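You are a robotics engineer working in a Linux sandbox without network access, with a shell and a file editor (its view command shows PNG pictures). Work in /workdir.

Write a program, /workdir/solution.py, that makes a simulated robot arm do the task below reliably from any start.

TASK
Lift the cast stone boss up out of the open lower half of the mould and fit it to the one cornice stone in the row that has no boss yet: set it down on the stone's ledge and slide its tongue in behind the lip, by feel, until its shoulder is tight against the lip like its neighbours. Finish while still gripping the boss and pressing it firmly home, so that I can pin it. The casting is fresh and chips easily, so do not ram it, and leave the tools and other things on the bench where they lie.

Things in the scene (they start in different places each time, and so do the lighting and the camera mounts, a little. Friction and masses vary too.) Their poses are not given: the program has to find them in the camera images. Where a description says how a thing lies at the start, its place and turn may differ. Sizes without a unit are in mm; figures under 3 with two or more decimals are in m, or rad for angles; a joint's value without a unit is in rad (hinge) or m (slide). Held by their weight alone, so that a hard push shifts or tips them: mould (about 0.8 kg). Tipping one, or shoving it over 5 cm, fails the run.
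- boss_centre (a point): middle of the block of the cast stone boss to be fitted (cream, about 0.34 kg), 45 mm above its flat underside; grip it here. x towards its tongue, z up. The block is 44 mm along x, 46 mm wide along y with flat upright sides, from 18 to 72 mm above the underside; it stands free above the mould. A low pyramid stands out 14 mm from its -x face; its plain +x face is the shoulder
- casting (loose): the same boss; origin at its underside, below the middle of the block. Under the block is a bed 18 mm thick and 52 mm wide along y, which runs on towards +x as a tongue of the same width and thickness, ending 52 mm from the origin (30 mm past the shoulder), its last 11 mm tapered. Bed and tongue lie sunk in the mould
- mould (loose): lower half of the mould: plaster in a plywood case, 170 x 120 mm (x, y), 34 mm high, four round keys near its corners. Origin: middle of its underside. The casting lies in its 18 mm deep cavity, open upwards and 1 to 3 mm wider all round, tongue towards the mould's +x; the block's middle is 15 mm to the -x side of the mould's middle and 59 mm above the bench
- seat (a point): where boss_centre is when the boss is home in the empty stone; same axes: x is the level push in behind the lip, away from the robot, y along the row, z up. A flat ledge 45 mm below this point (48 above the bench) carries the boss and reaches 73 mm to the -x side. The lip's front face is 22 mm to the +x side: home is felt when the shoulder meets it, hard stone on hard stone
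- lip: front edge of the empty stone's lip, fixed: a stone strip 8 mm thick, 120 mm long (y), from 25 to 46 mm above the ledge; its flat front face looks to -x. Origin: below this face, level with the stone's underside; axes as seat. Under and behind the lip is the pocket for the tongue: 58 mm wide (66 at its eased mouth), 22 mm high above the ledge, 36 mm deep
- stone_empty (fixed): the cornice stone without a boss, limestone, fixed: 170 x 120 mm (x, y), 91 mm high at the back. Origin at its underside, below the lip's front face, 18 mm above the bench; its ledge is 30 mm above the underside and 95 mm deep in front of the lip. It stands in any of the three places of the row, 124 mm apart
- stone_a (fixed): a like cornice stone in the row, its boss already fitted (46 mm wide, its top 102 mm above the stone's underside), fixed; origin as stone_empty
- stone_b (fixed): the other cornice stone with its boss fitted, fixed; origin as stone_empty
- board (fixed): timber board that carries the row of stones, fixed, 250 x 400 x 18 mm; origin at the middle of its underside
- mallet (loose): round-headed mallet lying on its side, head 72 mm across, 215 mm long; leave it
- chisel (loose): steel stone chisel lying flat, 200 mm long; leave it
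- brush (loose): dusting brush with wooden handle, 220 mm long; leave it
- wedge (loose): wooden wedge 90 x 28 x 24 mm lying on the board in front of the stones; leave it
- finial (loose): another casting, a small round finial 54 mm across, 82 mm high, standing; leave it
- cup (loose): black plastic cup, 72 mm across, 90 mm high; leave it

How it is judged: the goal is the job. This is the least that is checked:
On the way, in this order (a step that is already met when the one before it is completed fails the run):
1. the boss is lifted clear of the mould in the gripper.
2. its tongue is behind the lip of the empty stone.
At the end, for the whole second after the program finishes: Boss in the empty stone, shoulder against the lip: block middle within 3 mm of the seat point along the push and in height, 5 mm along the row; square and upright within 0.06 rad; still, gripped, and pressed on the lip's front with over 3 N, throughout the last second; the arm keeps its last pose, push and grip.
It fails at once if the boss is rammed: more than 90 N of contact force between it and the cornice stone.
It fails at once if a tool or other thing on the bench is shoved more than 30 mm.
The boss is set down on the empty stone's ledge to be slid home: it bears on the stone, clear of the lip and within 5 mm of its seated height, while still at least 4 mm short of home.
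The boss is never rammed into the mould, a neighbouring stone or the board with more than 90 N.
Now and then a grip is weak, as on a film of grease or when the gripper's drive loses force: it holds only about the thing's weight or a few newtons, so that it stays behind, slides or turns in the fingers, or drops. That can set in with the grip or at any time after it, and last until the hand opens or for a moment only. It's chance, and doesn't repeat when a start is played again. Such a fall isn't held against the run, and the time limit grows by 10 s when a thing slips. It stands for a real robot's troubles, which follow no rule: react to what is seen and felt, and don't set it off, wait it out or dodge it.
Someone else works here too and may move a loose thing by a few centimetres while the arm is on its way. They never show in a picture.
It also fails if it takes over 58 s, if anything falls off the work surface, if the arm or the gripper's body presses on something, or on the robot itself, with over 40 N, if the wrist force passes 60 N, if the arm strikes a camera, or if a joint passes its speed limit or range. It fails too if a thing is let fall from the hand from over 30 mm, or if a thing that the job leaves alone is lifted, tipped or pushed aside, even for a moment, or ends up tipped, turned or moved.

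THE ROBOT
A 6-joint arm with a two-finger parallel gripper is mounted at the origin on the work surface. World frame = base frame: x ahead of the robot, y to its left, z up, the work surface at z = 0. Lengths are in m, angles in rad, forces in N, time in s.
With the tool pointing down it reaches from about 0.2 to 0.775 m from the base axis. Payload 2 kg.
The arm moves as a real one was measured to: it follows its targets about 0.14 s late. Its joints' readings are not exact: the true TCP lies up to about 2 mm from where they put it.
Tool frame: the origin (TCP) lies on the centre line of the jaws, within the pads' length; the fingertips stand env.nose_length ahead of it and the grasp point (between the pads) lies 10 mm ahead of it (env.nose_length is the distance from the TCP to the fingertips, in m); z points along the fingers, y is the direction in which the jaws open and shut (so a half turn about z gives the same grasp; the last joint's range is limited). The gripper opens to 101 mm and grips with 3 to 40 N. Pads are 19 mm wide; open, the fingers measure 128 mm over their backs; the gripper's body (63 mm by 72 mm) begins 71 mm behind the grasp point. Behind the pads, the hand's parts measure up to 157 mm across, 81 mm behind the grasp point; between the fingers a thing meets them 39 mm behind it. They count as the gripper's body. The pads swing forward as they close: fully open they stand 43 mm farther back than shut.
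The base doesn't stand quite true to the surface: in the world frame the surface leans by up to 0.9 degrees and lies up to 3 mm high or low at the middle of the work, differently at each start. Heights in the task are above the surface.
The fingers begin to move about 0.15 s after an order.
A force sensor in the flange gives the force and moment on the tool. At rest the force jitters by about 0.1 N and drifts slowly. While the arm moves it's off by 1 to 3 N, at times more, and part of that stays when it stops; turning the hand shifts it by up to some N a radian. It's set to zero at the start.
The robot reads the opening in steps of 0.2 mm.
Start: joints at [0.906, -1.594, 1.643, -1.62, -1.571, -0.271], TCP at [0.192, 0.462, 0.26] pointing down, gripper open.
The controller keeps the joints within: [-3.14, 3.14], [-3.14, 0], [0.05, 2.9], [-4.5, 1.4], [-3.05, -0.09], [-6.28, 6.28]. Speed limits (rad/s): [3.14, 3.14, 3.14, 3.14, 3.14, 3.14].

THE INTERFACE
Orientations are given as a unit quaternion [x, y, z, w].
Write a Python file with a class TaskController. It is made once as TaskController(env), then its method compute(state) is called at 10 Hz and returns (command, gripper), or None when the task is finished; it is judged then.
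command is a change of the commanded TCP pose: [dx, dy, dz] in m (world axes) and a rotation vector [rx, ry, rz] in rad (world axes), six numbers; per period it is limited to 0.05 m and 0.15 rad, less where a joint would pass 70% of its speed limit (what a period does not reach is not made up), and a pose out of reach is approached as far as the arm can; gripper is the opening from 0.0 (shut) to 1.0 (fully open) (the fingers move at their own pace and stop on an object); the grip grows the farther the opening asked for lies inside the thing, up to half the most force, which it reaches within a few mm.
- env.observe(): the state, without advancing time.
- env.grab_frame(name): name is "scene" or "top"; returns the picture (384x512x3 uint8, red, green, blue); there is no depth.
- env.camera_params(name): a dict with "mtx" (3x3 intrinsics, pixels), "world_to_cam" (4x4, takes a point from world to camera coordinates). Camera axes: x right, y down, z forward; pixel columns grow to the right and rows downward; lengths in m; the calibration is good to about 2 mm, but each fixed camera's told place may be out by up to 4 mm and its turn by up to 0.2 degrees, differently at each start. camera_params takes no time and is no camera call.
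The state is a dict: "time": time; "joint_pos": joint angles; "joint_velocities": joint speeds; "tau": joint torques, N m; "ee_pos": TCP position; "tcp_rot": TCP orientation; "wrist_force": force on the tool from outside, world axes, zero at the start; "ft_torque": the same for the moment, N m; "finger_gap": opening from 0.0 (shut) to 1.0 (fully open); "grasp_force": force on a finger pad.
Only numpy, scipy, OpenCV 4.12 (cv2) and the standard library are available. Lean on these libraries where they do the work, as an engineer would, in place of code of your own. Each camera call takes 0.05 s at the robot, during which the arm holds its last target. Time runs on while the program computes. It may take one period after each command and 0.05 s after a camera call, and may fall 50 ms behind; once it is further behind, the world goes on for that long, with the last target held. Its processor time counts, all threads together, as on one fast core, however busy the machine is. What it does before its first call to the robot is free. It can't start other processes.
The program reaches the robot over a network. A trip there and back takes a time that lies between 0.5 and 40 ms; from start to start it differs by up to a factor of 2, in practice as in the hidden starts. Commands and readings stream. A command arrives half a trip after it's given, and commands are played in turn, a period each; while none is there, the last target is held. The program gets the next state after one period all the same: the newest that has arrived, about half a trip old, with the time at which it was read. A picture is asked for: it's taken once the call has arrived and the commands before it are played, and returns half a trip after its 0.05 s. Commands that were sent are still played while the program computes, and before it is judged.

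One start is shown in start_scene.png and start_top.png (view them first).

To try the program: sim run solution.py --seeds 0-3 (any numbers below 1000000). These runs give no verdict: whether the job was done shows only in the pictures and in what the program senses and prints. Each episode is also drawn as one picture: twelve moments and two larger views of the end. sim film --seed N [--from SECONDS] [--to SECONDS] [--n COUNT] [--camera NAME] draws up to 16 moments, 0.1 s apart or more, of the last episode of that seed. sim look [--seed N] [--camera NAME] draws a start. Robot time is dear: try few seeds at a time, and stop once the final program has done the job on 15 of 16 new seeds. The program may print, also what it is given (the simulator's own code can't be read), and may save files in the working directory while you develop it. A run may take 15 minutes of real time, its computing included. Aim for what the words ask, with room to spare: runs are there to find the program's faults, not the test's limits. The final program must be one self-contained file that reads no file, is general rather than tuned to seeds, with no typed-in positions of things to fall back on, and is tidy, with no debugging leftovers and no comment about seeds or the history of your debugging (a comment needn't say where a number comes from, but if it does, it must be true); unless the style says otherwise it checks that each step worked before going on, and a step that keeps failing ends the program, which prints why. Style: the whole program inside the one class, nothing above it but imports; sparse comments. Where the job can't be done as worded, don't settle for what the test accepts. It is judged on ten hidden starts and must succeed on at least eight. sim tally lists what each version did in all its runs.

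View /workdir/start_scene.png

View /workdir/start_top.png

```bash
cd /workdir; ls -la; sim --help; sim run --help; sim look --help; sim film --help; nproc; python3 -V
```

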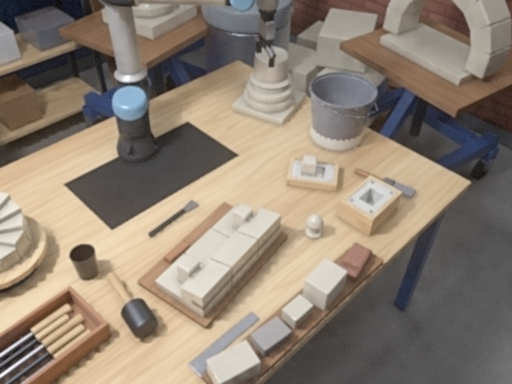

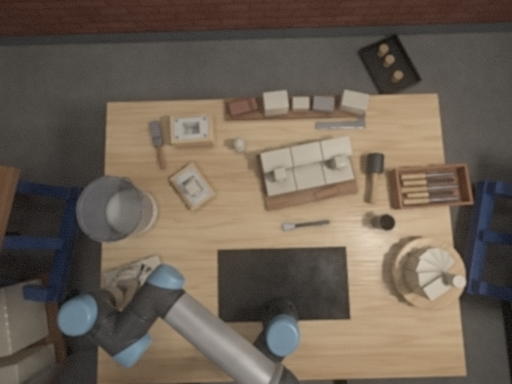

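```text
total 536
drwxr-xr-x  3 agent agent   4096 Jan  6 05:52 .
drwxr-xr-x 23 root  root    4096 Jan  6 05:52 ..
drwxr-xr-x  2 agent agent   4096 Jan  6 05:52 pics
-rw-r--r--  1 agent agent 282851 Jan  1  1970 start_scene.png
-rw-r--r--  1 agent agent 248159 Jan  1  1970 start_top.png
usage: sim [-h] {run,look,film,tally} ...

positional arguments:
  {run,look,film,tally}

options:
  -h, --help            show this help message and exit
usage: sim run [-h] [--seeds SEEDS] [--film] program

positional arguments:
  program

options:
  -h, --help     show this help message and exit
  --seeds SEEDS
  --film
usage: sim look [-h] [--seed SEED] [--camera CAMERA]

options:
  -h, --help       show this help message and exit
  --seed SEED
  --camera CAMERA
usage: sim film [-h] [--seed SEED] [--from START] [--to STOP] [--n N]
                [--camera CAMERA]

options:
  -h, --help       show this help message and exit
  --seed SEED
  --from START
  --to STOP
  --n N
  --camera CAMERA
4
Python 3.13.15
```

```bash
cd /workdir; mkdir -p data; cat > probe.py <<'E'
import numpy as np, cv2, pickle, time, os
class TaskController:
    def __init__(s, env):
        s.env=env
        d={}
        for n in ('scene','top'):
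            d[n]=[env.grab_frame(n) for i in range(3)]; d[n+'_p']=env.camera_params(n)
        d['state']=env.observe()
        print(d['scene_p'],d['top_p'],d['state'],env.nose_length,[a for a in dir(env) if not a.startswith('_')])
        pickle.dump(d,open('data/p_%d.pkl'%time.time_ns(),'wb'))
    def compute(s,st): return None
E
sim run probe.py --seeds 0-1; ls data pics; sim look --seed 2; python3 -c "import matplotlib, PIL"
```

```text
seed 0: ran (1.61 s)
  peaks (forces smoothed over 0.04 s; joint_speed as a share of its limit): {'wrist_N': 0.03, 'joint_speed': 0.0}
  printed:
    {'mtx': array([[503.37159295,   0.        , 252.79091332],
           [  0.        , 503.37159295, 195.13503119],
           [  0.        ,   0.        ,   1.        ]]), 'world_to_cam': array([[ 0.71453124,  0.69953517,  0.00978037, -0.40428949],
           [ 0.47562945, -0.47547859, -0.74006536, -0.15874854],
           [-0.51305139,  0.53345165, -0.67246383,  1.8852958 ],
           [ 0.        ,  0.        ,  0.        ,  1.        ]])} {'mtx': array([[286.64552661,   0.        , 256.73775414],
           [  0.        , 286.64552661, 191.73130044],
           [  0.        ,   0.        ,   1.        ]]), 'world_to_cam': array([[ 0.012416  , -0.99989083, -0.00801129,  0.05236117],
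           [-0.98979494, -0.01115241, -0.14206195,  0.524967  ],
           [ 0.14195709,  0.00969337, -0.98982535,  1.16485439],
           [ 0.        ,  0.        ,  0.        ,  1.        ]])} {'time': 0.3083, 'joint_pos': array([ 0.9057  , -1.5939  ,  1.6434  , -1.6203  , -1.5708  , -0.271296]), 'joint_velocities': array([-2.15626659e-04,  5.12470951e-04, -2.60137568e-04, -4.26146380e-04,
            4.36996167e-05, -4.24439383e-04]), 'tau': array([-4.98037395e-02, -2.16582547e+01, -2.25326133e+01, -2.36917837e+00,
           -1.75247456e-02, -4.40302706e-03]), 'ee_pos': array([0.19183763, 0.46172676, 0.25999387]), 'tcp_rot': array([8.31775396e-01, 5.55112323e-01, 2.31783141e-06, 1.17212432e-06]), 'wrist_force': array([ 0.08574012, -0.14691351, -0.09410607]), 'ft_torque': array([ 0.00016642,  0.00533991, -0.00707015]), 'grasp_force': 0.0, 'finger_gap': 0.9997718253968253} 0.025 ['Unreachable', 'camera_params', 'grab_frame', 'nose_length', 'observe']
seed 1: ran (1.61 s)
  peaks (forces smoothed over 0.04 s; joint_speed as a share of its limit): {'wrist_N': 0.03, 'joint_speed': 0.0}
  printed:
    {'mtx': array([[503.37159295,   0.        , 252.79091332],
           [  0.        , 503.37159295, 195.13503119],
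           [  0.        ,   0.        ,   1.        ]]), 'world_to_cam': array([[ 0.73373042,  0.67901107, -0.0241586 , -0.42608417],
           [ 0.45539784, -0.51786243, -0.7241763 , -0.16855294],
           [-0.50423455,  0.5203484 , -0.68919159,  1.86341808],
           [ 0.        ,  0.        ,  0.        ,  1.        ]])} {'mtx': array([[286.64552661,   0.        , 256.73775414],
           [  0.        , 286.64552661, 191.73130044],
           [  0.        ,   0.        ,   1.        ]]), 'world_to_cam': array([[ 0.01447653, -0.99949637,  0.02823882,  0.03850054],
           [-0.99083902, -0.01813212, -0.13382551,  0.53017744],
           [ 0.13427014, -0.02604279, -0.99060249,  1.15161437],
           [ 0.        ,  0.        ,  0.        ,  1.        ]])} {'time': 0.3083, 'joint_pos': array([ 0.9057  , -1.5939  ,  1.6434  , -1.6203  , -1.5708  , -0.271308]), 'joint_velocities': array([-2.45081586e-04,  4.62950558e-04, -1.78400465e-04, -1.05937420e-03,
           -9.67670532e-05,  6.76362118e-04]), 'tau': array([-3.35698529e-01, -2.11178276e+01, -2.25708449e+01, -2.45603205e+00,
           -8.56196418e-02, -2.08138134e-02]), 'ee_pos': array([0.19183763, 0.46172676, 0.25999387]), 'tcp_rot': array([8.31772065e-01, 5.55117314e-01, 2.31782438e-06, 1.17213822e-06]), 'wrist_force': array([ 0.03146088,  0.19261654, -0.06550672]), 'ft_torque': array([ 0.01108552, -0.00342772, -0.00486124]), 'grasp_force': 0.0, 'finger_gap': 0.9997718253968253} 0.025 ['Unreachable', 'camera_params', 'grab_frame', 'nose_length', 'observe']
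2 run
data:
p_1799214760572212178.pkl
p_1799214761314061880.pkl

pics:
picture: /workdir/pics/look_1.png
Traceback (most recent call last):
  File "<string>", line 1, in <module>
    import matplotlib, PIL
ModuleNotFoundError: No module named 'matplotlib'
```

```bash
cd /workdir; sed -i '/print(/d' probe.py; sim run probe.py --seeds 2-11 | grep seed; cat > v.py <<'E'
import pickle,glob,cv2,numpy as np
D=[pickle.load(open(f,'rb')) for f in sorted(glob.glob('data/p_*.pkl'))]
if __name__=='__main__':
  for n,(x0,x1,y0,y1) in dict(top=(110,430,80,280),scene=(110,430,130,330)).items():
    t=[cv2.resize(d[n][0][y0:y1,x0:x1,::-1],None,fx=2,fy=2,interpolation=cv2.INTER_CUBIC) for d in D]
    cv2.imwrite(f'pics/{n}_all.png',np.vstack([np.hstack(t[i:i+3]) for i in range(0,12,3)]))
  print([np.std(d['top'][0].astype(float)-d['top'][1])/1.41 for d in D])
E
python3 v.py
```

View /workdir/pics/top_all.png

View /workdir/pics/scene_all.png

View /workdir/pics/look_1.png

```text
seed 2: ran (1.61 s)
seed 3: ran (1.61 s)
seed 4: ran (1.61 s)
seed 5: ran (1.61 s)
seed 6: ran (1.61 s)
seed 7: ran (1.61 s)
seed 8: ran (1.61 s)
seed 9: ran (1.61 s)
seed 10: ran (1.61 s)
seed 11: ran (1.61 s)
[np.float64(1.828401920629797), np.float64(1.840953320457877), np.float64(1.8730069603386434), np.float64(1.9292599155504626), np.float64(1.903102429144824), np.float64(1.797909543527904), np.float64(1.7555906589958234), np.float64(1.7854583919446891), np.float64(1.9035274518060943), np.float64(1.8298738703678876), np.float64(1.677188212790128), np.float64(1.6705159859982281)]
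```

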